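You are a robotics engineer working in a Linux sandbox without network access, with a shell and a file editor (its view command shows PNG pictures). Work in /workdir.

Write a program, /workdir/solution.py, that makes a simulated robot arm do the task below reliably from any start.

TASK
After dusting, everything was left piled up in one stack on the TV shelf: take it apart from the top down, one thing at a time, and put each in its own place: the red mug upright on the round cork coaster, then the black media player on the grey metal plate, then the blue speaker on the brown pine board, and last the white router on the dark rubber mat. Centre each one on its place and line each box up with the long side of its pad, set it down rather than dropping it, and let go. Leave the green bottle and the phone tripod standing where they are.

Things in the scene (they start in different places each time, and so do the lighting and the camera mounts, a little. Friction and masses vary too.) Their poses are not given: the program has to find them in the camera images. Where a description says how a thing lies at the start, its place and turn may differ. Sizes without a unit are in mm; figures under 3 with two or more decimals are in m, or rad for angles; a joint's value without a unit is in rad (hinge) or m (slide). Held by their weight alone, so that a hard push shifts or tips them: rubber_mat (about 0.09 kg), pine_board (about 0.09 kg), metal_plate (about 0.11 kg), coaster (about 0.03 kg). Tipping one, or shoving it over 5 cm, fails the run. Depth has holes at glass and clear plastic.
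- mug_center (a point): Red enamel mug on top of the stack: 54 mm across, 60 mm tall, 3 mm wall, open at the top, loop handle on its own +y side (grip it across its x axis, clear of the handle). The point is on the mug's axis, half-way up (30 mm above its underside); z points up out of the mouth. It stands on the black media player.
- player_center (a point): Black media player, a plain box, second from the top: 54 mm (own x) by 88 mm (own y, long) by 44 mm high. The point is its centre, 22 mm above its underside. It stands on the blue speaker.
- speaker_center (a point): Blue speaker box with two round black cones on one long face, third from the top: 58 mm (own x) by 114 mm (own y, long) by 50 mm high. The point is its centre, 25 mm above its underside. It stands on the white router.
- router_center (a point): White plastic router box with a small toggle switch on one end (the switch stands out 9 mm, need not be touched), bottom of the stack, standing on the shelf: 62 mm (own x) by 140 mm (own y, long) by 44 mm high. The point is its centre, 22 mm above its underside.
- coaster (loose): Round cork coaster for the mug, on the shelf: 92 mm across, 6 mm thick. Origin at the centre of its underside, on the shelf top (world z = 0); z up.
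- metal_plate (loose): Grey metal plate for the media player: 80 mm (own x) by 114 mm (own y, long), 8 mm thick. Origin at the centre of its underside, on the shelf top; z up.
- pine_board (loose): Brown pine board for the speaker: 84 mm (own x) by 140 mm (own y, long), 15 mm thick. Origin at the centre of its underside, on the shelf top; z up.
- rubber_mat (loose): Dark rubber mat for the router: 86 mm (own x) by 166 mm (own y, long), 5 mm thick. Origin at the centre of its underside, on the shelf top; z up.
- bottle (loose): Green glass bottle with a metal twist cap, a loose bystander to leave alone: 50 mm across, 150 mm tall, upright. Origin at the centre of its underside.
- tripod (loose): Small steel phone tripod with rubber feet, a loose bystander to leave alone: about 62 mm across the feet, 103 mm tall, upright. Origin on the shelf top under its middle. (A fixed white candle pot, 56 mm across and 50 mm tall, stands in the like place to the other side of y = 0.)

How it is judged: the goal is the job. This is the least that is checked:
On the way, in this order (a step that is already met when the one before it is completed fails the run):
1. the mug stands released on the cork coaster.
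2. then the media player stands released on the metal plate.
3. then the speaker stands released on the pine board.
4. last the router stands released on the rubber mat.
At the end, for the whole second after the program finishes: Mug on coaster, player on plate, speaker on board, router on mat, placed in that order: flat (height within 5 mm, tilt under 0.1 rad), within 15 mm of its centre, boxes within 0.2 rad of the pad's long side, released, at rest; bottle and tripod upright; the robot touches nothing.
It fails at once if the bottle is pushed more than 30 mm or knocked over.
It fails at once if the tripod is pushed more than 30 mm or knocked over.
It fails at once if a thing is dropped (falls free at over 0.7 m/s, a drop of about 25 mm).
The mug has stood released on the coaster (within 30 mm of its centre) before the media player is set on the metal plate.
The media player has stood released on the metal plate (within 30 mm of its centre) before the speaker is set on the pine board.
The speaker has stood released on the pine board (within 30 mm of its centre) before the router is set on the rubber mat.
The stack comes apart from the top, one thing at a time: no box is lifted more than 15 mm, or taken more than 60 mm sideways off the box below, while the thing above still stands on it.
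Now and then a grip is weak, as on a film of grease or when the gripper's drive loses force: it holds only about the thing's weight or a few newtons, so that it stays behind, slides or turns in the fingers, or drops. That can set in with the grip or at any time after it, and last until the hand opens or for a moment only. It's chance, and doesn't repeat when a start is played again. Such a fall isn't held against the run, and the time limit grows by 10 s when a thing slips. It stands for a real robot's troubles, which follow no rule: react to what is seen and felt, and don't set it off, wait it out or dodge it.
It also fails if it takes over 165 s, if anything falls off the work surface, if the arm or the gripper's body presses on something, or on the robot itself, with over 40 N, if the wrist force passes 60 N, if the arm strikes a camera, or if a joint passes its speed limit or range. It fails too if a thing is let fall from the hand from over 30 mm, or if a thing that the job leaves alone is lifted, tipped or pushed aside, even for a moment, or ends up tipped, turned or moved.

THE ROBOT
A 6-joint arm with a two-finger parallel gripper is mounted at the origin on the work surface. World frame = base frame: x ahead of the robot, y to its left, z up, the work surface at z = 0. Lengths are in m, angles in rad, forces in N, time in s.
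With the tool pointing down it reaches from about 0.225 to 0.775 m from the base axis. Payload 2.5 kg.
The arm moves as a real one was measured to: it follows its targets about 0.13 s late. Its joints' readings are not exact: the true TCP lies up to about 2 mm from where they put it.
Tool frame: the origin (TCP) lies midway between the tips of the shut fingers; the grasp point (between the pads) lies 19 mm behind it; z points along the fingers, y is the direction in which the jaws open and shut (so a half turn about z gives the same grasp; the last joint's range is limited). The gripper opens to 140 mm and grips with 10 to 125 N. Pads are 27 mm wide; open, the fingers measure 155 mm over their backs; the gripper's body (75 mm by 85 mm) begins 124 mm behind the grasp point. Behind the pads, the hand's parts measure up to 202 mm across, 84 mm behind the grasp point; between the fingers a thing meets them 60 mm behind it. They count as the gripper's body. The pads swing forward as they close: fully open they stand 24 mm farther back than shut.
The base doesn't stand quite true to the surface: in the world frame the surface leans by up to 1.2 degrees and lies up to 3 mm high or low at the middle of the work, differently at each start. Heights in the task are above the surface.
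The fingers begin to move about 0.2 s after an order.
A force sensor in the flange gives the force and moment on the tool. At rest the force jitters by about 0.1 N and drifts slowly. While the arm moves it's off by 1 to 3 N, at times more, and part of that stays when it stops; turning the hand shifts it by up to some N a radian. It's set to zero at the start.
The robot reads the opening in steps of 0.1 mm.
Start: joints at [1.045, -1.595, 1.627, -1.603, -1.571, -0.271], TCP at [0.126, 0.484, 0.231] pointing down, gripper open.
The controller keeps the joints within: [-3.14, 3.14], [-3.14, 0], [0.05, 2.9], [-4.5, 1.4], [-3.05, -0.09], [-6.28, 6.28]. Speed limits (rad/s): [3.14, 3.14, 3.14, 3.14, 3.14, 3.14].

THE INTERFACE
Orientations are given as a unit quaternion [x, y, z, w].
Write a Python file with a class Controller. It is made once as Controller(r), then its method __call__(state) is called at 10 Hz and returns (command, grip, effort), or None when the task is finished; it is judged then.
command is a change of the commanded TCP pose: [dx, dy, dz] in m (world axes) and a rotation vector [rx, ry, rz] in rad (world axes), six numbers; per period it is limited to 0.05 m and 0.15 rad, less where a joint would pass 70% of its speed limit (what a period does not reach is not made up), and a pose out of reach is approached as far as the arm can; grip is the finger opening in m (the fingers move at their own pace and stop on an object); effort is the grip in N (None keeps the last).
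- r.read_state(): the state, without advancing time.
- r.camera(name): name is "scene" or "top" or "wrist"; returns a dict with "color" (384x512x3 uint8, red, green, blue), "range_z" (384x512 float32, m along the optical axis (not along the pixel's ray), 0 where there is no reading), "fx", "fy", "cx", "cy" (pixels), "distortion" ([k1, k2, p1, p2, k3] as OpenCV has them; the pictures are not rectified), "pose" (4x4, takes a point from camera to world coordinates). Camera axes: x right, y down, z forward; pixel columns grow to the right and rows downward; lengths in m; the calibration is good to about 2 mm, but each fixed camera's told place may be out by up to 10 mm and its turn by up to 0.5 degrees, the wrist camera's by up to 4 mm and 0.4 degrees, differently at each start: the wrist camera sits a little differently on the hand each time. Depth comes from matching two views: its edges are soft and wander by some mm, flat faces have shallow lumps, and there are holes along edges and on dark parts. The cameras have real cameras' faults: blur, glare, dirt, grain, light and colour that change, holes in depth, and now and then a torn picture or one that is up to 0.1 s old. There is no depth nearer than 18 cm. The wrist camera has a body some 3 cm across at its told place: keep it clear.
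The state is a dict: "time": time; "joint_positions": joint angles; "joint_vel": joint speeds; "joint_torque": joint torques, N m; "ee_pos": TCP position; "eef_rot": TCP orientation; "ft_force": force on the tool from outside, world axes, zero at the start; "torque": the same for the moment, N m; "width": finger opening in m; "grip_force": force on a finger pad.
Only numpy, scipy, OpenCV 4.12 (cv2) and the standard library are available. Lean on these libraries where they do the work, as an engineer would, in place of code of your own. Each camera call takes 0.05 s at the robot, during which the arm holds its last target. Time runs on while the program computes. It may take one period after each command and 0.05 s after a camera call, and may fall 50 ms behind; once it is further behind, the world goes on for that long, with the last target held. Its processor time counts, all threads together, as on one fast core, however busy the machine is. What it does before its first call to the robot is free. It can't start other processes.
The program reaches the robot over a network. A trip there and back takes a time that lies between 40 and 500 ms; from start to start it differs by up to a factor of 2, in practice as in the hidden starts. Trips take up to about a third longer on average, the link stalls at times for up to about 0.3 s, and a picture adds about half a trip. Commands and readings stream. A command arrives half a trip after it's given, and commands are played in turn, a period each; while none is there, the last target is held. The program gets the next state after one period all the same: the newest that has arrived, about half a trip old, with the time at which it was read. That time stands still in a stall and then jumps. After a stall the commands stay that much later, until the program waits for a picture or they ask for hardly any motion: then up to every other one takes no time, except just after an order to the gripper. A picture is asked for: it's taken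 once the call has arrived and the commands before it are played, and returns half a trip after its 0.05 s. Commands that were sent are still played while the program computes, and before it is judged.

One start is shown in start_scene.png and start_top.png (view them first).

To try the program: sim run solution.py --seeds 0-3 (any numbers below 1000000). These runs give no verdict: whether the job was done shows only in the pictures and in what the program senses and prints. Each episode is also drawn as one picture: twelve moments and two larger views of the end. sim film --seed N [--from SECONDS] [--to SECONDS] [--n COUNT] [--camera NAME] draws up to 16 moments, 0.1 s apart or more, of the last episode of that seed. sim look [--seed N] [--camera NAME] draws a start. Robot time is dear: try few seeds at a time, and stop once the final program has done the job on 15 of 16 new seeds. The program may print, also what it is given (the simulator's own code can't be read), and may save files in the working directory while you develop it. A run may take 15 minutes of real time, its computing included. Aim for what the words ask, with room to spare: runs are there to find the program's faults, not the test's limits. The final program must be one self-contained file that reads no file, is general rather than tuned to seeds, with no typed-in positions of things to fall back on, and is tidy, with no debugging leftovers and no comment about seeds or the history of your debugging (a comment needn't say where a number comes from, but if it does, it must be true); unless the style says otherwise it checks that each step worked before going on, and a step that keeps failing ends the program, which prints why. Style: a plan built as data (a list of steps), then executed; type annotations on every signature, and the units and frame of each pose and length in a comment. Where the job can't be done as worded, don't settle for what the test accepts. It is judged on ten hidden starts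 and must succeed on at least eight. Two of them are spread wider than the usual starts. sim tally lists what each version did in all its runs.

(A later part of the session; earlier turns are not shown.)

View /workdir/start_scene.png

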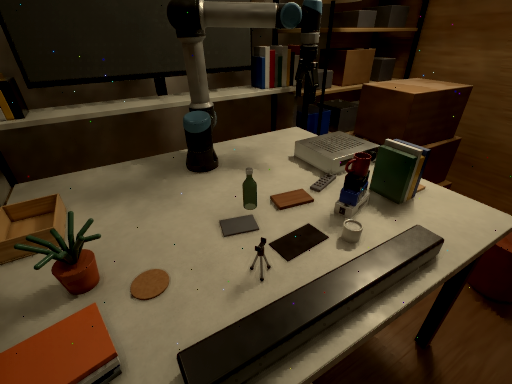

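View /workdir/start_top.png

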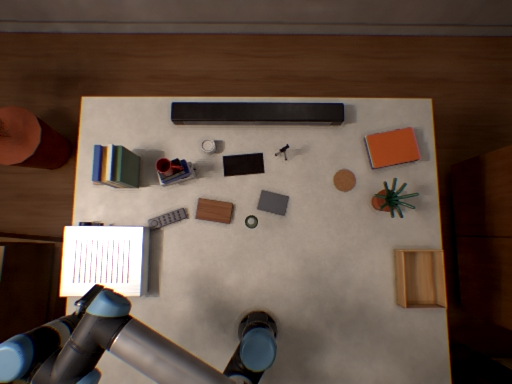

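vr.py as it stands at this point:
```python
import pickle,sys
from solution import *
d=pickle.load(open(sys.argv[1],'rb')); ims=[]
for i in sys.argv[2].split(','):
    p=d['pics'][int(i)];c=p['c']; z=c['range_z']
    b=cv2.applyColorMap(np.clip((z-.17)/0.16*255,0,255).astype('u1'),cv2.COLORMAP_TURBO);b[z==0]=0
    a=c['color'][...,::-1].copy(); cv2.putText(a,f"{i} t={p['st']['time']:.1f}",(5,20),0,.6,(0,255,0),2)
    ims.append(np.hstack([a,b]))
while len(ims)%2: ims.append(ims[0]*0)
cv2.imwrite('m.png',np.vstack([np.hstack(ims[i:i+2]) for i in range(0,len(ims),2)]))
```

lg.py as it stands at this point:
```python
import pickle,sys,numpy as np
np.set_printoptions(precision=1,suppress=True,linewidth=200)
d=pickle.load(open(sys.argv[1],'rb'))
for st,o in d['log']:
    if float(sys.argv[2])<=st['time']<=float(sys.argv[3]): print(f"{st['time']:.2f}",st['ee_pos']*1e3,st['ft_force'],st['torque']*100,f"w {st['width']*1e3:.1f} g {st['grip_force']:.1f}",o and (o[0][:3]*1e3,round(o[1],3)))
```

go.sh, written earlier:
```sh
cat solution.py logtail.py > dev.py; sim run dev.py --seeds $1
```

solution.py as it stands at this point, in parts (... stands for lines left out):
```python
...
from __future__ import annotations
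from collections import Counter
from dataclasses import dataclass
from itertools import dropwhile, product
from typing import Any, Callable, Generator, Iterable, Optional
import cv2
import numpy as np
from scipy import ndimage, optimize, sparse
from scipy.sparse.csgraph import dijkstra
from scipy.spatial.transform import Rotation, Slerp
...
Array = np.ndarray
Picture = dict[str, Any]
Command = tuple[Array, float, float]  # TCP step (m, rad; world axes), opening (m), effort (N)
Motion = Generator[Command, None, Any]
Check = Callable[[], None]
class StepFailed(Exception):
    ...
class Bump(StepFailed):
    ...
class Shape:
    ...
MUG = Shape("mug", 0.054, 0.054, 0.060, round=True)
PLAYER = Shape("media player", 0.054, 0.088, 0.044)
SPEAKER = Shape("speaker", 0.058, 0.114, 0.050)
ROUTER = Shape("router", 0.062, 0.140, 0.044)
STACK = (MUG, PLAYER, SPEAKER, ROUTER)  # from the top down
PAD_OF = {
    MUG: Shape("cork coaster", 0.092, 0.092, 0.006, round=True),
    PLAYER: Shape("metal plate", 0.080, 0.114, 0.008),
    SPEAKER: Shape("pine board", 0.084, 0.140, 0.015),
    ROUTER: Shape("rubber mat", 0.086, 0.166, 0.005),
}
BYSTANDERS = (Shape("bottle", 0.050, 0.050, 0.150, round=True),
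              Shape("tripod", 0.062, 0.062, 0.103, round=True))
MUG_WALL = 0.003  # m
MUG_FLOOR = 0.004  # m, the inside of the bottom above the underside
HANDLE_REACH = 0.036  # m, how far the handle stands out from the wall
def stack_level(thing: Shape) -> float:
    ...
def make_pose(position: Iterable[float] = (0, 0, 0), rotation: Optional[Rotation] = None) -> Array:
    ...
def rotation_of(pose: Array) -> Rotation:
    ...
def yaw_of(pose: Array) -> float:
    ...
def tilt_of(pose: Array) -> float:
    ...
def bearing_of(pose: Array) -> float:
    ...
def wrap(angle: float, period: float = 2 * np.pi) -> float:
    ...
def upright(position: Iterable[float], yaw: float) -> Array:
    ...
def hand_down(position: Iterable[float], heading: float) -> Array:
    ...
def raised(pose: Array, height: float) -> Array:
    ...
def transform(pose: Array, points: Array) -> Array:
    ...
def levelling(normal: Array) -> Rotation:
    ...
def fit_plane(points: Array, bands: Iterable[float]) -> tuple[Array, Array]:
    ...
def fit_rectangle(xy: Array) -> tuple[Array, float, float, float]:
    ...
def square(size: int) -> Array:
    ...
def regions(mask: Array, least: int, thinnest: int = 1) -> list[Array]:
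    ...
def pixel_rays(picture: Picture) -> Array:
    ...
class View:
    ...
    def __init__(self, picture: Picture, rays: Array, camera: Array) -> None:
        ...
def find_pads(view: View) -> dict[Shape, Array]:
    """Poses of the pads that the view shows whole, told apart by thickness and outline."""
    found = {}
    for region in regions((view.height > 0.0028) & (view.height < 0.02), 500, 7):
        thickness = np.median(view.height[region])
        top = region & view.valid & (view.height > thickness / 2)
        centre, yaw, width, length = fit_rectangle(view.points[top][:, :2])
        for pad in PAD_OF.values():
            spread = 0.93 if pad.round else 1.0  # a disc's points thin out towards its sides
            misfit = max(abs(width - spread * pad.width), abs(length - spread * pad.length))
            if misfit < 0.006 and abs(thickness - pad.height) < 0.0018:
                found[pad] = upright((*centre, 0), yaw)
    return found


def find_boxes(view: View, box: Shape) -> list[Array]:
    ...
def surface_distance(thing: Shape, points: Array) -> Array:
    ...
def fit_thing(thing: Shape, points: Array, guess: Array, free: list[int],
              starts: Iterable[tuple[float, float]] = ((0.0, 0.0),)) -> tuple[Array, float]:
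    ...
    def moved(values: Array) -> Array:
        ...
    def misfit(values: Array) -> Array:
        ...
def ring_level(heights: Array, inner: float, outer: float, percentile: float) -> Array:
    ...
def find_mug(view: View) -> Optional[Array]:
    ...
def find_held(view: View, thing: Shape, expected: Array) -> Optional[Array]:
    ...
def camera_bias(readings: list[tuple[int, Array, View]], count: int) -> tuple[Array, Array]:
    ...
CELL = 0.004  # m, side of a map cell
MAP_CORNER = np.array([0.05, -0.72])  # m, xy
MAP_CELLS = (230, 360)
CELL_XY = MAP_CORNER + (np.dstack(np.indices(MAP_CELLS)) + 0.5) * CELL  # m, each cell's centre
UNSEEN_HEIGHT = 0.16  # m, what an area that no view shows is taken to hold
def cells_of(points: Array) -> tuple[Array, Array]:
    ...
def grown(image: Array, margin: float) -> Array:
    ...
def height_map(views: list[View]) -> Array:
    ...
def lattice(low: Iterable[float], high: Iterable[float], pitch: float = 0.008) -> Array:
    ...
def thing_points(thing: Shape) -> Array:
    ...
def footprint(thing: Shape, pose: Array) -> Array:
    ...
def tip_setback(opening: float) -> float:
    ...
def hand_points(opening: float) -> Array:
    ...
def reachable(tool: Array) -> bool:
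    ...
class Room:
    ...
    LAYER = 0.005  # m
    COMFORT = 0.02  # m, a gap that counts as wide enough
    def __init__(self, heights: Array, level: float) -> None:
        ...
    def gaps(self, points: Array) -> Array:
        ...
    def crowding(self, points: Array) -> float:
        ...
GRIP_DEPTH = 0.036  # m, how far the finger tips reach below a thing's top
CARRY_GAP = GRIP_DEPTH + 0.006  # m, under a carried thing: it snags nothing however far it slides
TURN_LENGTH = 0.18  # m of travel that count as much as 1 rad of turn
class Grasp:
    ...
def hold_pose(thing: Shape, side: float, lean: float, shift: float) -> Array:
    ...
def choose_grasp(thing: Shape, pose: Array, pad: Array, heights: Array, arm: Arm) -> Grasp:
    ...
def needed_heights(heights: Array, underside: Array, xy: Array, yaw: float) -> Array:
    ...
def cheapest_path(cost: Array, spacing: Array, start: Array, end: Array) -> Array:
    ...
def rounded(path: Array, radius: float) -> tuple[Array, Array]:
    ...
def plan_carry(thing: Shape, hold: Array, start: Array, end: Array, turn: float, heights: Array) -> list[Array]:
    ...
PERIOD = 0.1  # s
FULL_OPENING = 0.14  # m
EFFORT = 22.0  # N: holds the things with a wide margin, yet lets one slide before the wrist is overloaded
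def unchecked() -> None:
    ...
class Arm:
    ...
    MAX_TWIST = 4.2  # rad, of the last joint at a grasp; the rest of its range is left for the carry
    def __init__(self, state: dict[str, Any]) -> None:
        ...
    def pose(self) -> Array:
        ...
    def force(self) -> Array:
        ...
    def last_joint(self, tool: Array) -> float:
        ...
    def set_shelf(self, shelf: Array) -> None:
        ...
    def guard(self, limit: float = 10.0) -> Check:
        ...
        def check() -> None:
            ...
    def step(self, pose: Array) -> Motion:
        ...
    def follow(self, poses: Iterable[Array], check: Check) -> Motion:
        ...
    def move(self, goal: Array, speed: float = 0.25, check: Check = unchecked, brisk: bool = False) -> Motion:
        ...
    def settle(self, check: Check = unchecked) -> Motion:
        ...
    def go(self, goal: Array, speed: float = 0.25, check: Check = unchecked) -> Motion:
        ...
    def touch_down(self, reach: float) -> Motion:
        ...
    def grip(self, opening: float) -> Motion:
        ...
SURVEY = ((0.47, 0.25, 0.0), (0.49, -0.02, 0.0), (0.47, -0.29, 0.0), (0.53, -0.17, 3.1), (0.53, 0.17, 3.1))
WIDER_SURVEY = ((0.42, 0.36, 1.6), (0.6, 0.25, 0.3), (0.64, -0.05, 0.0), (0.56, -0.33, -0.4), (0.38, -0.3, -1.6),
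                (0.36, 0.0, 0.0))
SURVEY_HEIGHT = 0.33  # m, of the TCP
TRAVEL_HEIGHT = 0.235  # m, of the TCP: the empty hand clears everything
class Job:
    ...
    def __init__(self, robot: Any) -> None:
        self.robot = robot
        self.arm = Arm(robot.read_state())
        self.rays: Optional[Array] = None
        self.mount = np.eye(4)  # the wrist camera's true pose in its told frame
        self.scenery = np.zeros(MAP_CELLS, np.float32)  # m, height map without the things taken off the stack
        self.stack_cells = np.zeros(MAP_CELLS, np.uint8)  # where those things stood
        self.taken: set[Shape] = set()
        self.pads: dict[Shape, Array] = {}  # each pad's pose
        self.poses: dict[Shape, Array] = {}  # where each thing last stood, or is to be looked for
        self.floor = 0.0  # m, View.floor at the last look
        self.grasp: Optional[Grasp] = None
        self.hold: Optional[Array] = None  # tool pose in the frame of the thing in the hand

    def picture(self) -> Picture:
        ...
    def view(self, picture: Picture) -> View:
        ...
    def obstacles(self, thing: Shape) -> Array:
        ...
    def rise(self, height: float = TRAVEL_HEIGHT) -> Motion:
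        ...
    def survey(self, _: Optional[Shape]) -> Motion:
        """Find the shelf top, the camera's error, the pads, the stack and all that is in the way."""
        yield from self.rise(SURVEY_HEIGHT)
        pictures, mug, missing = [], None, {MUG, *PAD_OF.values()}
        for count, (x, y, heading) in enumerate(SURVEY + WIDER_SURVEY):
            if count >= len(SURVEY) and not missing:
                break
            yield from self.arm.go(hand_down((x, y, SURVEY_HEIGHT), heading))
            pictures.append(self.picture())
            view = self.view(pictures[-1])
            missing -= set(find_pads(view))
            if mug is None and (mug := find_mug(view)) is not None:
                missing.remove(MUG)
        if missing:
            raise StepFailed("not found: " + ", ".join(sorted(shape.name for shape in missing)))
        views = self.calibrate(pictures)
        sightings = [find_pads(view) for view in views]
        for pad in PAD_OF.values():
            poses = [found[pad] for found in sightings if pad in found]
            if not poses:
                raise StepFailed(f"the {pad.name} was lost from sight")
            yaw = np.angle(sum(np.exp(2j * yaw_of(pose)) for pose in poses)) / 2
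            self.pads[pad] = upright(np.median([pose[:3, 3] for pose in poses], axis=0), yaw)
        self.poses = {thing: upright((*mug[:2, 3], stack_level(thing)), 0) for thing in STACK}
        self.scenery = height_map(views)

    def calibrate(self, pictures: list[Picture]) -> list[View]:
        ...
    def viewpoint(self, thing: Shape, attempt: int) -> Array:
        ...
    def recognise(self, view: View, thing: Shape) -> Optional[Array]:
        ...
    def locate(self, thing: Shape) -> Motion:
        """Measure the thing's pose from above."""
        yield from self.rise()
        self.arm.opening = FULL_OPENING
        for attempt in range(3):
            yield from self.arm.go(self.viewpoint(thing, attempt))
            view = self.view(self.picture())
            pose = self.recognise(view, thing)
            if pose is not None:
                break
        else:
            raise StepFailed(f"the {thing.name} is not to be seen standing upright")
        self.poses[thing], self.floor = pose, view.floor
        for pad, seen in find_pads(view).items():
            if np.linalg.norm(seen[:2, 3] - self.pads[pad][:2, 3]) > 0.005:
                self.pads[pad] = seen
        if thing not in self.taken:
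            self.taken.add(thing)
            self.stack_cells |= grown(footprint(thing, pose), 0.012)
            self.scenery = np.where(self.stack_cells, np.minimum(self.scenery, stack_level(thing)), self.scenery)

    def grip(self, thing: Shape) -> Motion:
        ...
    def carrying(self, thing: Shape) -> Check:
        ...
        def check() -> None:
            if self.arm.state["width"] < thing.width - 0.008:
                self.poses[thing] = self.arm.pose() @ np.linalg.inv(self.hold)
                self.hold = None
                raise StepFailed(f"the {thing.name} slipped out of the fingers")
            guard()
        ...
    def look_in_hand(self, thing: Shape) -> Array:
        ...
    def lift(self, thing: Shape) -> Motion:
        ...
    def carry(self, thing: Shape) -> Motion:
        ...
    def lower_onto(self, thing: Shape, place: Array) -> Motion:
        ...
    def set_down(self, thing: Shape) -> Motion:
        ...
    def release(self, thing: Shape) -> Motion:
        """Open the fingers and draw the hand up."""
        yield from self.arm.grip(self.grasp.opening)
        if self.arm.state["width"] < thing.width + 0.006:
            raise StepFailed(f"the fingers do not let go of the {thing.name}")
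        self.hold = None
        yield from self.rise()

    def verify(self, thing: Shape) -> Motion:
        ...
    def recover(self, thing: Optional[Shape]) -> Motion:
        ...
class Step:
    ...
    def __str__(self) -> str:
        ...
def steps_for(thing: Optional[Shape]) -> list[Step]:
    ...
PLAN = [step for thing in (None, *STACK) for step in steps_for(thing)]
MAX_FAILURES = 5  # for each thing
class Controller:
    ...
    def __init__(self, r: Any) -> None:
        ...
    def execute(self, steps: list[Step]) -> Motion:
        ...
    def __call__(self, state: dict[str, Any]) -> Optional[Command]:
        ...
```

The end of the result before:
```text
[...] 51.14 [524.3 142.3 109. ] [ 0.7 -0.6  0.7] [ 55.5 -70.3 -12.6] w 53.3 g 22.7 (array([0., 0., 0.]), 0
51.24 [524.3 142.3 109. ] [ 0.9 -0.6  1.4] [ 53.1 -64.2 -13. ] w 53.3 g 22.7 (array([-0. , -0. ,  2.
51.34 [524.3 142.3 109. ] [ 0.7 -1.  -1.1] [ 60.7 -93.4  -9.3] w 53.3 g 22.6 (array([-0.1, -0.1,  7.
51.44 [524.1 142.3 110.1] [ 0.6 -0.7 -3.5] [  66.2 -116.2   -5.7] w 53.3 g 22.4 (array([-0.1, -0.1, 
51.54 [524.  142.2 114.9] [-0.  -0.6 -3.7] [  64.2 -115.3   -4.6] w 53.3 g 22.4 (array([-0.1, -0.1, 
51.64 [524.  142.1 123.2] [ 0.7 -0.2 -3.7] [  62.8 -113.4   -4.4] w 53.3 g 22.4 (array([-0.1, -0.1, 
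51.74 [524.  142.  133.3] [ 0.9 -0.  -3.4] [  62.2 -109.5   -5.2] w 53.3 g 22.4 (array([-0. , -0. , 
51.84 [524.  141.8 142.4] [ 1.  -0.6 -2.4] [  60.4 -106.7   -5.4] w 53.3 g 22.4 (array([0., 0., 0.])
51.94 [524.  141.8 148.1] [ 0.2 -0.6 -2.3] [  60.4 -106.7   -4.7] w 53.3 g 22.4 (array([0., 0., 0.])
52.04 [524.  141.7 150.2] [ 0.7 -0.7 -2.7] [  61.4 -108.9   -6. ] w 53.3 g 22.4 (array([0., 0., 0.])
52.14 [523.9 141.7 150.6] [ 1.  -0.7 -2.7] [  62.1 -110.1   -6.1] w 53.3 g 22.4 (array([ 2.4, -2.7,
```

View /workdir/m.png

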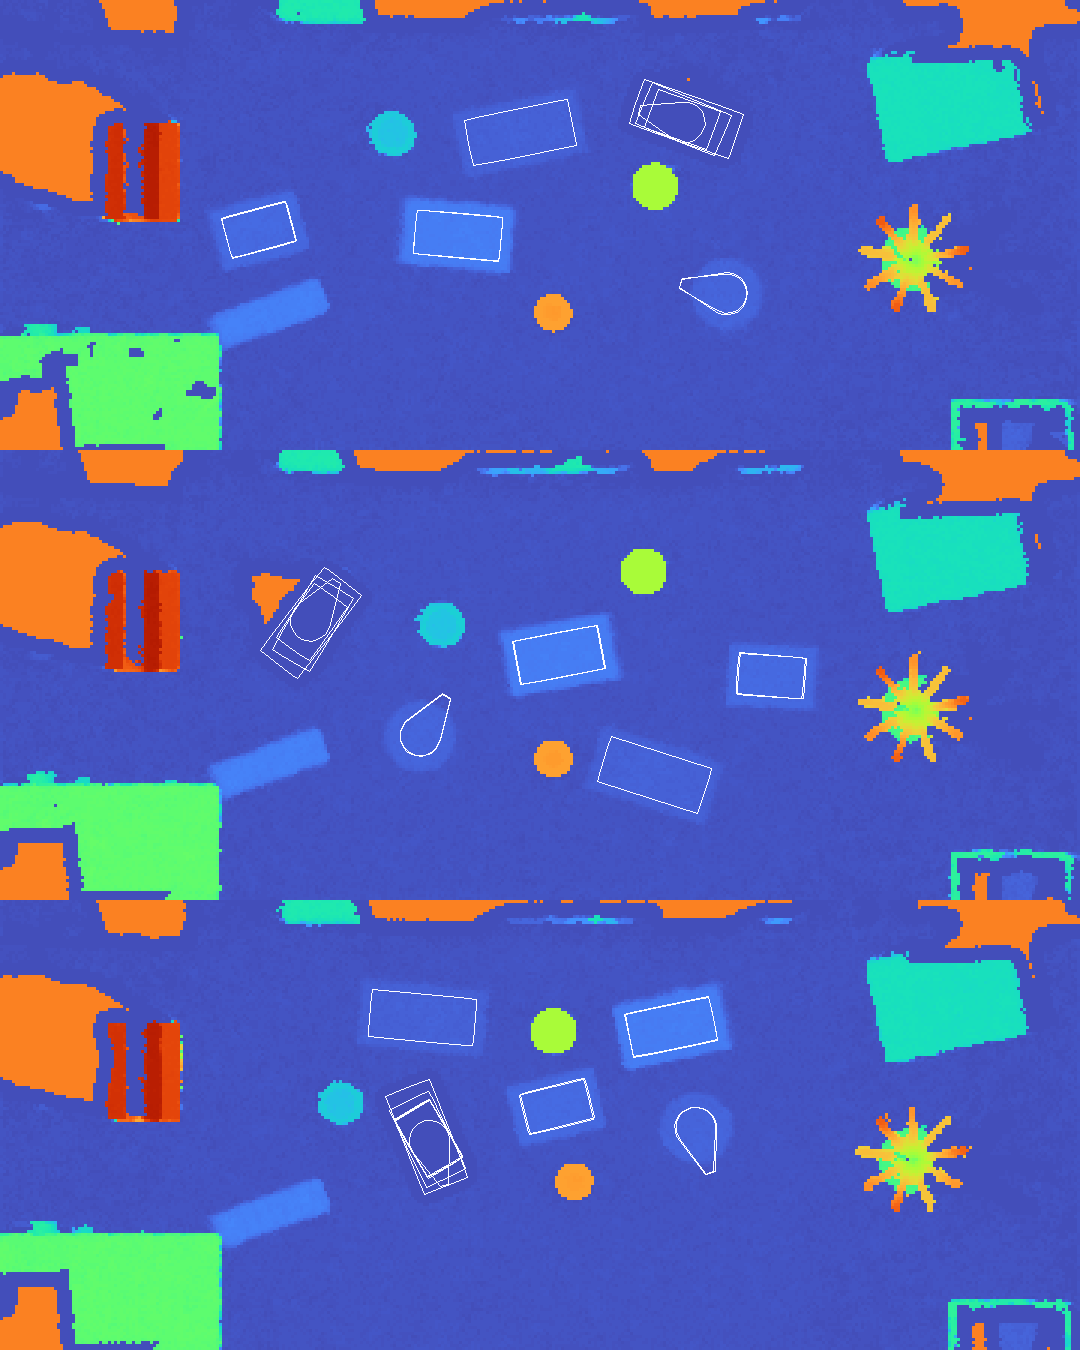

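```bash
cd /workdir; cat > gf.py <<'E'
import pickle,sys,glob,numpy as np
for f in sys.argv[1:]:
    d=pickle.load(open(glob.glob(f'data/r{f}_*')[0],'rb')); seg=[]
    for st,o in d['log']:
        if o and o[1]==0 and (st['grip_force']>0 or seg): seg.append((st['time'],st['grip_force'],st['width']*1e3,st['ee_pos'][2]*1e3,st['ft_force'][2]))
        elif seg:
            a=np.array(seg); seg=[]; j=np.where(abs(np.diff(a[1:,1]))>.7)[0]+2
            print(f,f'{a[0,0]:.1f}-{a[-1,0]:.1f} w {a[2,2]:.1f}->{a[-1,2]:.1f} g {a[2,1]:.1f}',' '.join(f'[{a[k,0]-a[0,0]:.1f}s g{a[k,1]:.0f} z{a[k,3]:.0f}]' for k in j[:9]))
E
python3 gf.py 5 6 7 8 9 10 11 12
```

```text
5 17.0-23.5 w 52.0->52.0 g 23.1 
5 30.7-37.0 w 53.3->53.2 g 23.8 [2.2s g22 z69] [2.3s g26 z64]
5 44.8-49.6 w 57.4->57.4 g 23.9 
5 57.2-66.5 w 61.4->61.4 g 23.7 
6 21.1-26.6 w 51.9->51.9 g 23.7 
6 34.5-43.0 w 53.3->53.3 g 23.1 
6 53.0-64.1 w 57.4->57.4 g 22.7 
6 75.5-83.1 w 61.4->61.4 g 23.1 
7 17.5-23.3 w 51.9->51.9 g 23.6 
7 30.7-36.9 w 53.2->53.2 g 24.1 
7 44.7-53.4 w 57.8->57.8 g 22.9 
7 62.7-69.1 w 61.2->61.2 g 24.5 
8 19.7-25.2 w 52.0->52.0 g 23.1 
8 32.5-40.2 w 53.5->53.5 g 23.8 
8 49.5-55.8 w 57.4->57.4 g 24.1 
8 64.4-70.3 w 61.4->61.2 g 24.3 [0.3s g24 z6] [0.4s g22 z11] [0.5s g25 z18]
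9 16.9-22.4 w 52.0->52.0 g 23.5 
9 30.0-38.3 w 53.5->53.3 g 23.5 
9 48.4-55.2 w 57.4->57.4 g 24.5 
9 64.0-73.1 w 61.4->61.4 g 23.0 
10 18.5-25.4 w 52.0->52.0 g 23.4 
10 32.5-39.0 w 52.0->52.0 g 22.6 
10 46.2-52.4 w 52.0->52.0 g 23.0 
10 60.1-66.5 w 53.3->53.3 g 23.6 
10 74.5-81.4 w 57.4->57.4 g 24.2 
10 90.0-95.4 w 61.4->61.4 g 24.0 
11 17.9-22.9 w 52.0->52.0 g 23.1 
11 29.8-35.8 w 53.5->53.5 g 23.5 
11 43.3-49.6 w 57.4->57.2 g 24.1 [0.3s g19 z58] [0.4s g26 z62]
11 57.7-64.9 w 61.4->61.2 g 23.5 [2.4s g29 z92]
12 16.2-22.4 w 52.0->52.0 g 22.6 
12 32.9-36.3 w 53.3->52.6 g 22.6 [0.3s g18 z109] [0.4s g13 z109] [0.6s g11 z115] [0.7s g30 z124]
12 42.1-45.2 w 53.3->52.7 g 22.5 [0.4s g20 z113] [0.5s g16 z121] [0.6s g27 z131]
12 51.1-57.3 w 53.3->53.3 g 22.6 
12 65.9-72.7 w 57.4->57.4 g 23.0 
12 82.2-87.3 w 61.5->61.5 g 22.9
```

```bash
cd /workdir; python3 - <<'E'
s=open('solution.py').read()
def rep(a,b):
    global s
    assert s.count(a)==1,a
    s=s.replace(a,b)
rep('''        centre, yaw, width, length = fit_rectangle(view.points[top][:, :2])
        for pad in PAD_OF.values():
            spread = 0.93 if pad.round else 1.0  # a disc's points thin out towards its sides
            misfit = max(abs(width - spread * pad.width), abs(length - spread * pad.length))
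''','''        xy = view.points[top][:, :2]
        centre, yaw, width, length = fit_rectangle(xy)
        across = 2 * np.percentile(np.linalg.norm(xy - centre, axis=1), 99)  # m, over the corners
        for pad in PAD_OF.values():
            spread = 0.93 if pad.round else 1.0  # a disc's points thin out towards its sides
            misfit = max(abs(width - spread * pad.width), abs(length - spread * pad.length),
                         across - pad.width if pad.round else 0)
''')
rep('''        for pad, seen in find_pads(view).items():
            if np.linalg.norm(seen[:2, 3] - self.pads[pad][:2, 3]) > 0.005:
                self.pads[pad] = seen
''','''        for pad, seen in find_pads(view).items():
            if 0.005 < np.linalg.norm(seen[:2, 3] - self.pads[pad][:2, 3]) < 0.05:  # nudged by a fall
                self.pads[pad] = seen
''')
rep('''        views = self.calibrate(pictures)
''','''        self.poses = {thing: upright((*mug[:2, 3], stack_level(thing)), 0) for thing in STACK}
        yield from self.arm.go(self.viewpoint(MUG, 0))  # shows what the stack hid from the side
        views = self.calibrate(pictures + [self.picture()])
''')
rep('''        self.poses = {thing: upright((*mug[:2, 3], stack_level(thing)), 0) for thing in STACK}
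        self.scenery = height_map''','''        self.scenery = height_map''')
open('solution.py','w').write(s)
E
cat > off5.py <<'E'
import pickle,sys,glob
from solution import *
for f in sorted(glob.glob('data/r*')):
    d=pickle.load(open(f,'rb')); rays=pixel_rays(d['pics'][0]['c']); S={}; last=d['pics'][-1]
    for i,p in enumerate(d['pics']):
        v=View(p['c'],rays,np.linalg.inv(last['shelf'])@p['c']['pose']@last['mount'])
        for k,q in find_pads(v).items(): S.setdefault(k.name[:4],[]).append((i,*q[:2,3]))
        if i<5 and find_mug(v) is not None: S.setdefault('mug',[]).append((i,0,0))
    print(f,{k:(int((np.array(a)[:,0]<5).sum()),len(a),round(float(np.linalg.norm(np.array(a)[:,1:]-np.median(np.array(a)[:,1:],0),axis=1).max()*1e3),1)) for k,a in sorted(S.items())}, (last['mount'][:2,3]*1e3).round(1))
E
python3 off5.py; bash go.sh 15 | grep -v "touch True"; sim tally
```

```text
data/r10_11758.pkl {'cork': (4, 7, 5.7), 'meta': (3, 13, 5.0), 'mug': (2, 2, 0.0), 'pine': (5, 10, 4.4), 'rubb': (4, 9, 2.4)} [ 0.  -1.9]
data/r11_15820.pkl {'cork': (5, 7, 1.0), 'meta': (4, 7, 5.2), 'mug': (2, 2, 0.0), 'pine': (5, 8, 2.5), 'rubb': (3, 3, 0.7)} [-0.6 -1.7]
data/r12_16405.pkl {'cork': (5, 7, 3.4), 'meta': (5, 19, 2.9), 'mug': (3, 3, 0.0), 'pine': (4, 8, 3.1), 'rubb': (4, 11, 2.1)} [4.1 1.8]
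data/r4_5598.pkl {'cork': (3, 6, 1.6), 'meta': (3, 4, 3.8), 'mug': (3, 3, 0.0), 'pine': (4, 9, 2.3), 'rubb': (5, 6, 1.3)} [-1.   0.4]
data/r5_7788.pkl {'cork': (5, 6, 2.9), 'meta': (5, 7, 1.2), 'mug': (3, 3, 0.0), 'pine': (4, 11, 1.9), 'rubb': (3, 4, 0.9)} [ 3.  -1.2]
data/r6_9533.pkl {'cork': (5, 7, 1.3), 'meta': (4, 6, 11.7), 'mug': (2, 2, 0.0), 'pine': (3, 3, 1.5), 'rubb': (4, 5, 1.4)} [-0.1  0.8]
data/r7_11759.pkl {'cork': (2, 3, 0.7), 'meta': (5, 7, 2.4), 'mug': (3, 3, 0.0), 'pine': (3, 3, 2.0), 'rubb': (3, 8, 2.7)} [0.2 1.9]
data/r8_11757.pkl {'cork': (5, 5, 2.1), 'meta': (3, 4, 0.9), 'mug': (2, 2, 0.0), 'pine': (5, 9, 2.6), 'rubb': (3, 7, 4.8)} [ 2.6 -2.1]
data/r9_11760.pkl {'cork': (5, 7, 1.3), 'meta': (4, 4, 0.7), 'mug': (1, 1, 0.0), 'pine': (5, 9, 6.1), 'rubb': (3, 3, 1.4)} [-1.2 -0.4]
seed 15: ran (73.5 s, 0.99 s of it while the program computed)
  peaks (forces smoothed over 0.04 s; joint_speed as a share of its limit): {'wrist_N': 6.87, 'joint_speed': 0.47}
  printed:
       [13.4] mug at [0.529 0.147 0.138] tilt 0.00 lean 0.00 y -0.000 open 0.078 turn 0.00 gaps 0.268 0.080
    the mug is 0.0015 m off the centre of the cork coaster, 0.000 rad askew
       [27.1] media player at [0.531 0.148 0.094] tilt 0.00 lean 0.50 y 0.009 open 0.068 turn 1.26 gaps 0.133 0.011
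    the media player is 0.0015 m off the centre of the metal plate, 0.020 rad askew
       [43.6] speaker at [0.531 0.15  0.044] tilt 0.00 lean 0.00 y -0.000 open 0.082 turn 1.30 gaps 0.119 0.057
    the speaker is 0.0011 m off the centre of the pine board, 0.006 rad askew
       [59.2] router at [ 0.534  0.151 -0.   ] tilt 0.00 lean 0.00 y -0.000 open 0.086 turn 1.08 gaps 0.048 0.054
    the router is 0.0004 m off the centre of the rubber mat, 0.008 rad askew
    Done: everything stands in its place
    saved /workdir/data/r13_23323.pkl
seed 15 drawn, picture: /workdir/pics/film_14_15.png
1 run
version 1, probe.py: 1 runs, on seeds 1; peak wrist force 2 N, highest fall 0 mm, largest shift of a thing to be left alone 0 mm
version 2, probe.py: 3 runs, on seeds 2-3,6; peak wrist force 2 N, highest fall 0 mm, largest shift of a thing to be left alone 0 mm
version 3, dev.py: 1 runs, on seeds 6; peak wrist force 43 N, highest fall 0 mm, largest shift of a thing to be left alone 0 mm
version 4, dev.py: 8 runs, on seeds 1,3,10-15; peak wrist force 15 N, highest fall 0 mm, largest shift of a thing to be left alone 0 mm
version 5, dev.py: 1 runs, on seeds 15; peak wrist force 7 N, highest fall 0 mm, largest shift of a thing to be left alone 0 mm
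The program as it stands hasn't run.
```

```bash
cd /workdir; python3 - <<'E'
s=open('solution.py').read()
def rep(a,b):
    global s
    assert s.count(a)==1,a
    s=s.replace(a,b)
rep('''        for pad, seen in find_pads(view).items():
            if 0.005 < np.linalg.norm(seen[:2, 3] - self.pads[pad][:2, 3]) < 0.05:  # nudged by a fall
                self.pads[pad] = seen
''','''        if self.fallen:  # it may have nudged a pad
            self.fallen = False
            for pad, seen in find_pads(view).items():
                if 0.005 < np.linalg.norm(seen[:2, 3] - self.pads[pad][:2, 3]) < 0.05:
                    self.pads[pad] = seen
''')
rep('''                self.hold = None
                raise''','''                self.hold, self.fallen = None, True
                raise''')
rep('''        self.floor = 0.0  #''','''        self.fallen = False  # a thing has left the fingers and has not been found again yet
        self.floor = 0.0  #''')
open('solution.py','w').write(s)
E
cat > inject.py <<'E'

_B2 = Controller
class Controller(_B2):
    def __init__(s, r):
        super().__init__(r); s.t0 = None; s.n = 0; s.done = set(); s.rng = np.random.default_rng(); s.left = 0
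    def __call__(s, st):
        out = super().__call__(st)
        if out is None: return out
        k = len(s.job.taken)
        if s.job.hold is not None and k not in s.done:
            if s.t0 is None: s.t0 = st['time'] + s.rng.uniform(*WINDOW)
            if st['time'] > s.t0: s.done.add(k); s.t0 = None; s.left = 3; s.w = st['width'] + 0.003; print('   INJECT', round(st['time'],1), st['ee_pos'].round(3))
        elif s.job.hold is None: s.t0 = None
        if s.left: s.left -= 1; return out[0], s.w, out[2]
        return out
E
(cat solution.py logtail.py; echo "WINDOW=(2.0,3.6)"; cat inject.py) > devi.py; sim run devi.py --seeds 12 | grep -v "touch True"
```

```text
seed 12: ran (109.8 s, 1.41 s of it while the program computed)
  peaks (forces smoothed over 0.04 s; joint_speed as a share of its limit): {'wrist_N': 7.52, 'joint_speed': 0.44}
  printed:
       [13.4] mug at [0.532 0.177 0.138] tilt 0.00 lean 0.00 y -0.000 open 0.078 turn 0.00 gaps 0.238 0.046
       INJECT 20.7 [0.487 0.316 0.084]
    21.4 s: carry (mug) failed: the mug slipped out of the fingers
       [23.9] mug at [0.518 0.345 0.004] tilt 0.18 lean 0.00 y -0.000 open 0.078 turn 0.00 gaps 0.009 0.039
    the mug is 0.0039 m off the centre of the cork coaster, 0.000 rad askew
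       [36.1] media player at [0.532 0.181 0.094] tilt 0.00 lean 0.25 y -0.005 open 0.078 turn 0.43 gaps 0.022 0.015
       INJECT 42.2 [0.57  0.034 0.07 ]
    42.9 s: carry (media player) failed: the media player slipped out of the fingers
       [45.7] media player at [ 0.58  -0.046  0.005] tilt 0.19 lean 0.50 y 0.001 open 0.078 turn 0.10 gaps 0.032 0.028
    the media player is 0.0012 m off the centre of the metal plate, 0.001 rad askew
       [58.8] speaker at [0.533 0.182 0.044] tilt 0.00 lean 0.00 y -0.000 open 0.082 turn 0.52 gaps 0.018 0.062
       INJECT 65.7 [0.353 0.061 0.058]
    66.4 s: carry (speaker) failed: the speaker slipped out of the fingers
       [69.4] speaker at [ 0.321 -0.011 -0.   ] tilt 0.00 lean 0.00 y -0.000 open 0.082 turn 0.47 gaps 0.020 0.062
    the speaker is 0.0013 m off the centre of the pine board, 0.000 rad askew
       [85.6] router at [ 0.534  0.178 -0.   ] tilt 0.00 lean 0.25 y -0.005 open 0.086 turn 0.36 gaps 0.014 0.053
       INJECT 92.1 [0.525 0.091 0.072]
    92.8 s: carry (router) failed: the router slipped out of the fingers
       [95.7] router at [ 0.565  0.073 -0.   ] tilt 0.00 lean 0.00 y -0.000 open 0.086 turn 0.26 gaps 0.015 0.061
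    the router is 0.0005 m off the centre of the rubber mat, 0.003 rad askew
    Done: everything stands in its place
    saved /workdir/data/r14_25094.pkl
seed 12 drawn, picture: /workdir/pics/film_15_12.png
1 run
```

```bash
cd /workdir; (cat solution.py logtail.py; echo "WINDOW=(1.3,1.9)"; cat inject.py) > devi.py; sim run devi.py --seeds 20-22 | grep -v "touch True"; sim tally | tail -3
```

```text
seed 20: stopped at 80.25 s: the force at the wrist passed 60 N (80.25 s, 1.38 s of it while the program computed)
  peaks (forces smoothed over 0.04 s; joint_speed as a share of its limit): {'wrist_N': 66.02, 'joint_speed': 0.49}
  printed:
       [13.6] mug at [0.462 0.059 0.138] tilt 0.00 lean 0.00 y -0.000 open 0.078 turn 0.00 gaps 0.407 0.059
       INJECT 20.4 [0.416 0.099 0.199]
    21.1 s: carry (mug) failed: the mug slipped out of the fingers
       [23.9] mug at [0.394 0.121 0.   ] tilt 0.00 lean 0.50 y 0.009 open 0.068 turn 0.00 gaps -0.002 0.022
    the mug is 0.0026 m off the centre of the cork coaster, 0.000 rad askew
       [37.1] media player at [0.46  0.059 0.094] tilt 0.00 lean 0.00 y -0.000 open 0.078 turn 0.90 gaps 0.116 0.080
       INJECT 42.2 [0.48  0.029 0.142]
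    42.9 s: carry (media player) failed: the media player slipped out of the fingers
       [45.9] media player at [ 0.511 -0.017  0.   ] tilt 0.00 lean 0.50 y 0.011 open 0.068 turn 0.86 gaps -0.002 0.071
    51.0 s: lift (media player) failed: the media player slipped out of the fingers
       [53.7] media player at [ 0.508 -0.022 -0.   ] tilt 0.00 lean 0.50 y 0.001 open 0.068 turn 0.86 gaps -0.002 0.078
    the media player is 0.0020 m off the centre of the metal plate, 0.010 rad askew
       [67.5] speaker at [0.459 0.058 0.044] tilt 0.00 lean 0.00 y -0.000 open 0.082 turn 0.50 gaps 0.120 0.055
       INJECT 73.5 [0.495 0.012 0.098]
    74.2 s: carry (speaker) failed: the speaker slipped out of the fingers
       [76.9] speaker at [ 0.497 -0.007  0.   ] tilt 0.00 lean 0.25 y 0.005 open 0.082 turn 0.55 gaps -0.002 0.066
seed 21: ran (47.93 s, 0.7 s of it while the program computed)
  peaks (forces smoothed over 0.04 s; joint_speed as a share of its limit): {'wrist_N': 4.21, 'joint_speed': 0.48}
  printed:
       [14.4] mug at [ 0.585 -0.165  0.138] tilt 0.00 lean 0.00 y -0.000 open 0.078 turn 0.00 gaps 0.276 0.090
       INJECT 20.4 [ 0.579 -0.163  0.204]
    21.1 s: carry (mug) failed: the mug slipped out of the fingers
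    28.6 s: locate (mug) failed: the mug is not to be seen standing upright
    34.5 s: locate (mug) failed: the mug is not to be seen standing upright
    40.4 s: locate (mug) failed: the mug is not to be seen standing upright
    46.3 s: locate (mug) failed: the mug is not to be seen standing upright
    Stopped: locate (mug) keeps failing
    saved /workdir/data/r15_27280.pkl
seed 22: ran (102.47 s, 1.32 s of it while the program computed)
  peaks (forces smoothed over 0.04 s; joint_speed as a share of its limit): {'wrist_N': 8.94, 'joint_speed': 0.6}
  printed:
       [14.1] mug at [0.552 0.128 0.138] tilt 0.00 lean 0.00 y -0.000 open 0.078 turn 0.00 gaps 0.238 0.172
       INJECT 19.6 [0.551 0.04  0.196]
    20.3 s: carry (mug) failed: the mug slipped out of the fingers
       [23.2] mug at [0.47  0.013 0.   ] tilt 0.00 lean 0.50 y -0.009 open 0.068 turn 0.00 gaps -0.002 0.130
       held mug (array([0.    , 0.0002, 0.003 ]), 0.002)
       held mug (array([ 0.    ,  0.0003, -0.0032]), 0.003)
    the mug is 0.0026 m off the centre of the cork coaster, 0.000 rad askew
       [38.8] media player at [0.551 0.129 0.093] tilt 0.00 lean 0.00 y -0.000 open 0.078 turn -0.53 gaps 0.088 0.081
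       INJECT 44.8 [0.547 0.125 0.14 ]
    45.5 s: carry (media player) failed: the media player slipped out of the fingers
       [48.2] media player at [0.475 0.022 0.003] tilt 0.10 lean 0.50 y 0.011 open 0.068 turn 0.43 gaps -0.002 0.024
    the media player is 0.0016 m off the centre of the metal plate, 0.005 rad askew
       [67.0] speaker at [0.549 0.129 0.044] tilt 0.00 lean 0.00 y -0.000 open 0.082 turn -0.95 gaps 0.064 0.110
    72.4 s: carry (speaker) failed: the speaker slipped out of the fingers
       [75.1] speaker at [0.549 0.123 0.043] tilt 0.00 lean 0.00 y -0.000 open 0.082 turn -0.96 gaps 0.060 0.110
       INJECT 80.4 [0.545 0.158 0.096]
    81.1 s: carry (speaker) failed: the speaker slipped out of the fingers
    88.8 s: locate (speaker) failed: the speaker is not to be seen standing upright
    94.8 s: locate (speaker) failed: the speaker is not to be seen standing upright
    100.8 s: locate (speaker) failed: the speaker is not to be seen standing upright
    Stopped: locate (speaker) keeps failing
    saved /workdir/data/r16_27283.pkl
seed 20 drawn, picture: /workdir/pics/film_18_20.png
seed 21 drawn, picture: /workdir/pics/film_18_21.png
seed 22 drawn, picture: /workdir/pics/film_18_22.png
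3 run
version 6, devi.py: 1 runs, on seeds 12; peak wrist force 8 N, highest fall 31 mm, largest shift of a thing to be left alone 0 mm
version 7, devi.py: 3 runs, on seeds 20-22; peak wrist force 66 N, highest fall 130 mm, largest shift of a thing to be left alone 0 mm
The program as it stands hasn't run.
```

```bash
cd /workdir; python3 - <<'E'
import pickle,glob
for f in (15,16):
    d=pickle.load(open(glob.glob(f'data/r{f}_*')[0],'rb')); print([(i,round(p['st']['time'])) for i,p in enumerate(d['pics'])])
E
python3 vr.py data/r15_* 8,9; cp m.png m1.png;  python3 vr.py data/r16_* 8,14,21,22; python3 -c "
import cv2,numpy as np
cv2.imwrite('m.png',np.vstack([cv2.imread('m1.png'),cv2.imread('m.png')]))"; python3 lg.py data/r16_* 70 72.6 | cut -c1-90; sim film --seed 20 --from 76.5 --to 80.2 --n 8 --camera wrist
```

View /workdir/m.png

View /workdir/pics/film_18_20.png

```text
[(0, 3), (1, 4), (2, 6), (3, 10), (4, 12), (5, 14), (6, 14), (7, 20), (8, 24), (9, 26), (10, 29), (11, 30), (12, 32), (13, 35), (14, 36), (15, 38), (16, 40), (17, 42), (18, 44), (19, 46)]
[(0, 3), (1, 4), (2, 6), (3, 10), (4, 12), (5, 13), (6, 14), (7, 19), (8, 23), (9, 29), (10, 33), (11, 37), (12, 39), (13, 44), (14, 48), (15, 54), (16, 58), (17, 65), (18, 67), (19, 72), (20, 75), (21, 80), (22, 84), (23, 86), (24, 89), (25, 90), (26, 92), (27, 95), (28, 96), (29, 98), (30, 101)]
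70.00 [549.5 129.3  72.4] [ 1.1 -0.4  1.1] [-0.7 -1.   3.1] w 81.9 g 0.0 (array([-0. , -0.
70.10 [549.4 129.3  64.6] [ 0.9 -0.2  0.3] [-0.7 -2.3  2.8] w 81.9 g 0.0 (array([-0. , -0.
70.20 [549.3 129.2  58.4] [ 1.2 -1.4  0.3] [-1.4 -0.6  3.7] w 81.9 g 0.0 (array([0., 0., 0
70.30 [549.3 129.2  54.5] [ 0.7 -0.8  0.1] [-1.8  0.2  2.5] w 81.9 g 0.0 (array([0., 0., 0
70.40 [549.3 129.2  52.8] [ 0.5 -0.5  0.4] [-1.1 -0.3  2. ] w 81.9 g 0.0 (array([0., 0., 0
70.50 [549.3 129.2  52.5] [ 1.  -0.6  0.6] [-0.2 -0.8  2.7] w 81.9 g 0.0 (array([0., 0., 0
70.60 [549.4 129.2  52.4] [ 0.9 -0.8  0.5] [-0.4 -1.1  2.8] w 81.9 g 0.0 (array([0., 0., 0
70.68 [549.4 129.2  52.4] [ 0.7 -0.6  0.8] [-0.8 -0.6  2.6] w 81.9 g 0.0 (array([0., 0., 0
70.68 [549.4 129.2  52.4] [ 0.7 -0.6  0.8] [-0.8 -0.6  2.6] w 81.9 g 0.0 (array([0., 0., 0
70.90 [549.6 129.3  52.6] [ 0.8 -1.2 -1.4] [-14.  -17.7   1.8] w 57.4 g 23.8 (array([0., 0
71.00 [549.5 129.3  52.6] [ 0.7 -0.1  2.3] [16.7 -4.8  1.8] w 57.4 g 24.2 (array([0. , 0. 
71.10 [549.5 129.3  52.6] [ 0.9 -0.2  2.2] [16.  -5.   1.6] w 57.4 g 24.2 (array([0. , 0.1
71.20 [549.5 129.3  52.6] [ 1.2 -0.3  2.3] [17.  -5.4  2.2] w 57.4 g 24.2 (array([ 0. ,  0
71.30 [549.1 129.2  52.9] [ 0.8 -0.9 -3.8] [-1.   3.8  1.5] w 57.4 g 23.7 (array([ 0. ,  0
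71.40 [548.9 129.2  56.1] [ 1.4 -1.  -5. ] [-1.6 -1.9  3. ] w 57.4 g 23.7 (array([0. , 0.1
71.50 [549.  129.3  63.4] [ 1.  -0.1 -3.8] [-0.1 -4.4  1.3] w 57.4 g 23.7 (array([0. , 0. 
71.60 [549.1 129.3  73.2] [ 1.5 -1.  -4. ] [-1.  -2.6  1.8] w 57.4 g 23.7 (array([0., 0., 
71.70 [549.3 129.4  82.9] [ 0.4 -0.8 -3.2] [-0.5 -1.8  2.5] w 57.4 g 23.7 (array([0., 0., 
71.80 [549.4 129.4  90. ] [ 0.7 -0.1 -3.1] [-1.2 -4.3  2.4] w 57.4 g 23.7 (array([0., 0., 
71.90 [549.4 129.5  93.2] [ 0.9 -0.4 -3.1] [-0.9 -3.9  1.8] w 57.4 g 23.7 (array([0., 0., 
72.00 [549.3 129.5  93.9] [ 1.2 -0.5 -4. ] [-0.3 -4.   1.8] w 57.4 g 23.7 (array([-0.7,  2
72.27 [549.4 129.5  94.2] [ 1.2 -0.4 -2.4] [-0.4 -5.6  1.3] w 56.9 g 22.2 (array([-2.3,  9
72.37 [549.3 130.5  94.8] [ 0.8 -0.3 -0. ] [-6.6 -4.9  2.7] w 27.9 g 0.0 (array([0., 0., 0
72.47 [548.1 135.2  95.6] [ 1.8 -1.2  0.6] [-4.  -4.7  2.4] w 0.3 g 0.0 (array([0., 0., 0.
72.57 [546.9 140.2  96.5] [1.2 0.3 1. ] [ 6.6 -1.2  2.2] w 0.0 g 0.0 (array([0., 0., 0.]),
picture: /workdir/pics/part_1_20.png
```

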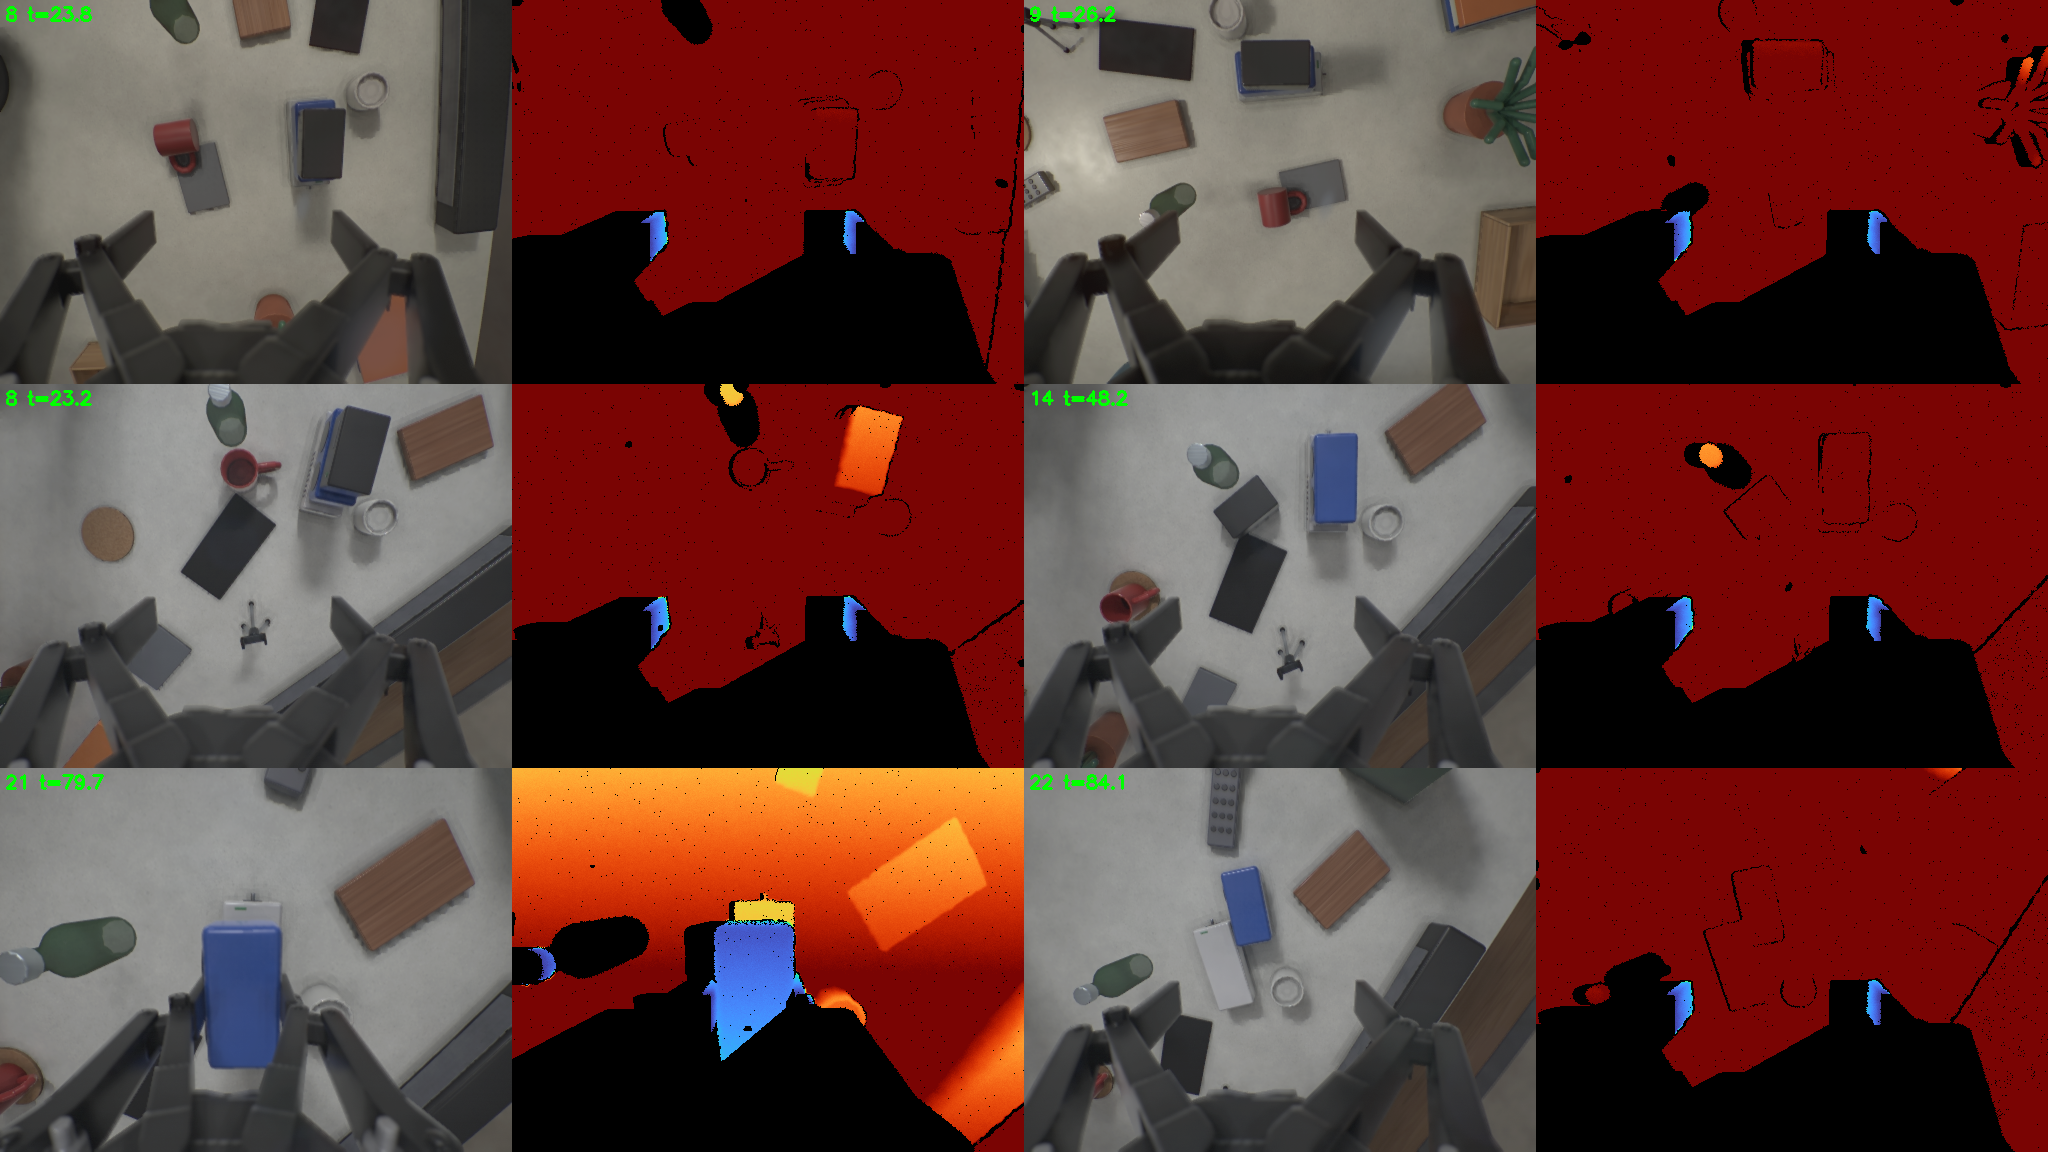

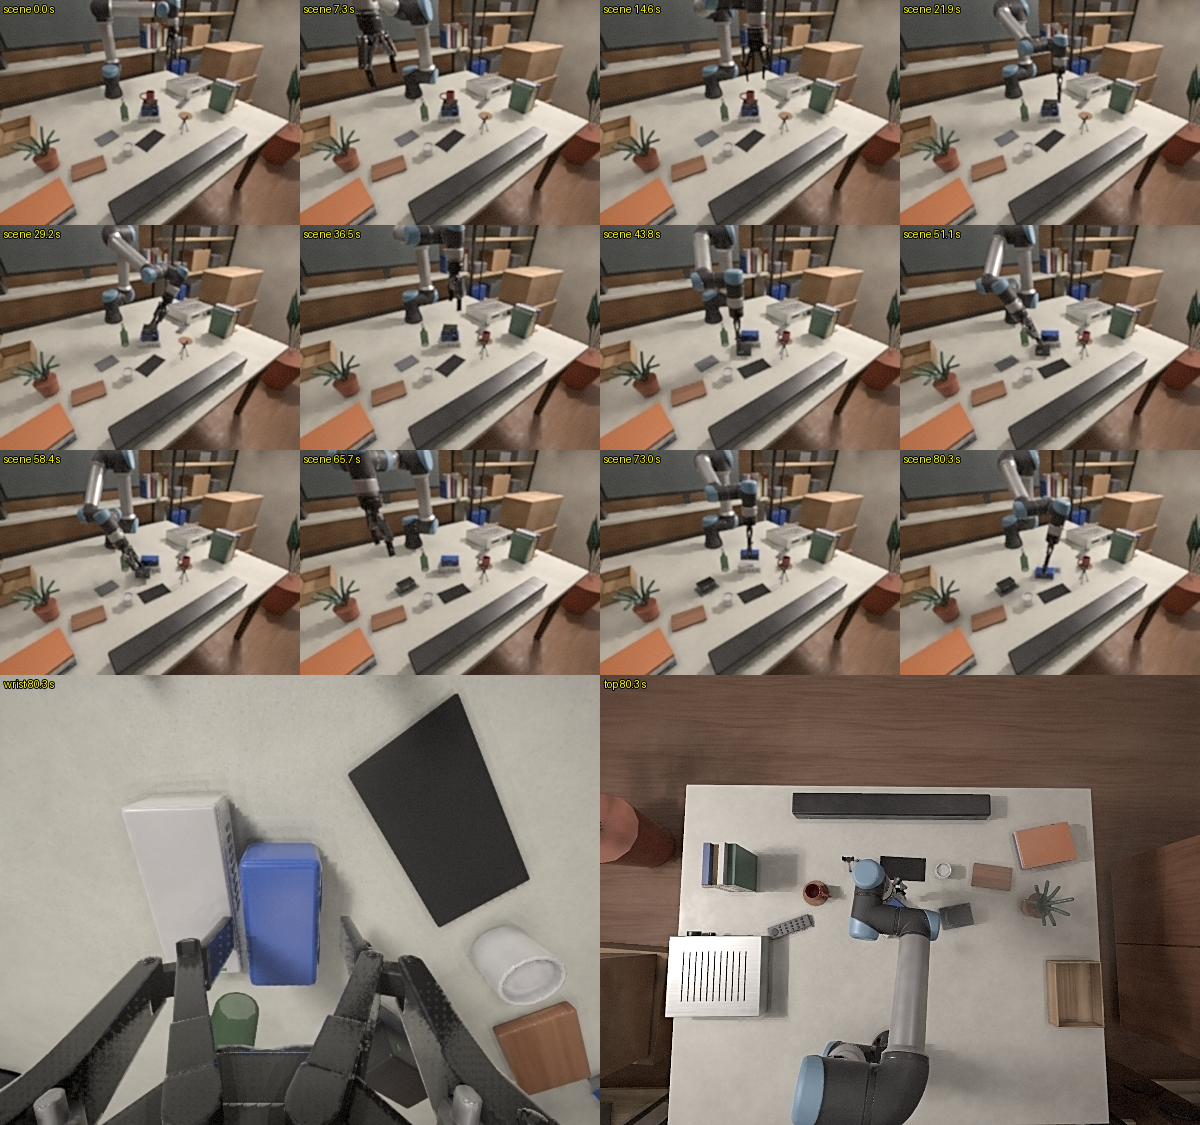

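```bash
cd /workdir; cat > off6.py <<'E'
import pickle,sys,glob
from solution import *
d=pickle.load(open(glob.glob('data/r16_*')[0],'rb')); rays=pixel_rays(d['pics'][0]['c'])
for i in (22,23,24,25):
    p=d['pics'][i]; v=View(p['c'],rays,np.linalg.inv(p['shelf'])@p['c']['pose']@p['mount'])
    print(i,[(q[:3,3].round(3),q[:3,2].round(2),d['scenery'][cells_of(q[:3,3])]) for q in find_boxes(v,SPEAKER)])
    steps = cv2.morphologyEx(v.height, cv2.MORPH_GRADIENT, square(5))
    for patch in regions(v.valid & (v.height > 0.03) & (steps < 0.006), 300, 3):
        c,n=fit_plane(v.points[patch], (0.02, 0.006, 0.003, 0.002))
        if np.linalg.norm(c[:2]-(.55,.17))<.12: print('    ',patch.sum(),c.round(3),n.round(2),np.round(fit_rectangle(v.points[patch][:,:2])[2:],3))
E
python3 off6.py
```

```text
22 []
     4883 [0.542 0.175 0.047] [-0.03 -0.05  1.  ] [0.109 0.197]
     643 [0.656 0.138 0.042] [-0.02 -0.01  1.  ] [0.044 0.046]
23 []
     625 [0.656 0.139 0.042] [-0.01  0.    1.  ] [0.042 0.043]
     3844 [0.544 0.171 0.046] [-0.04 -0.05  1.  ] [0.105 0.197]
24 []
     3771 [0.547 0.165 0.046] [-0.04 -0.05  1.  ] [0.105 0.197]
     620 [0.657 0.139 0.042] [-0.   -0.01  1.  ] [0.043 0.043]
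25 []
     5724 [0.546 0.164 0.046] [-0.03 -0.05  1.  ] [0.107 0.2  ]
     940 [0.656 0.139 0.042] [-0.01 -0.01  1.  ] [0.044 0.045]
```

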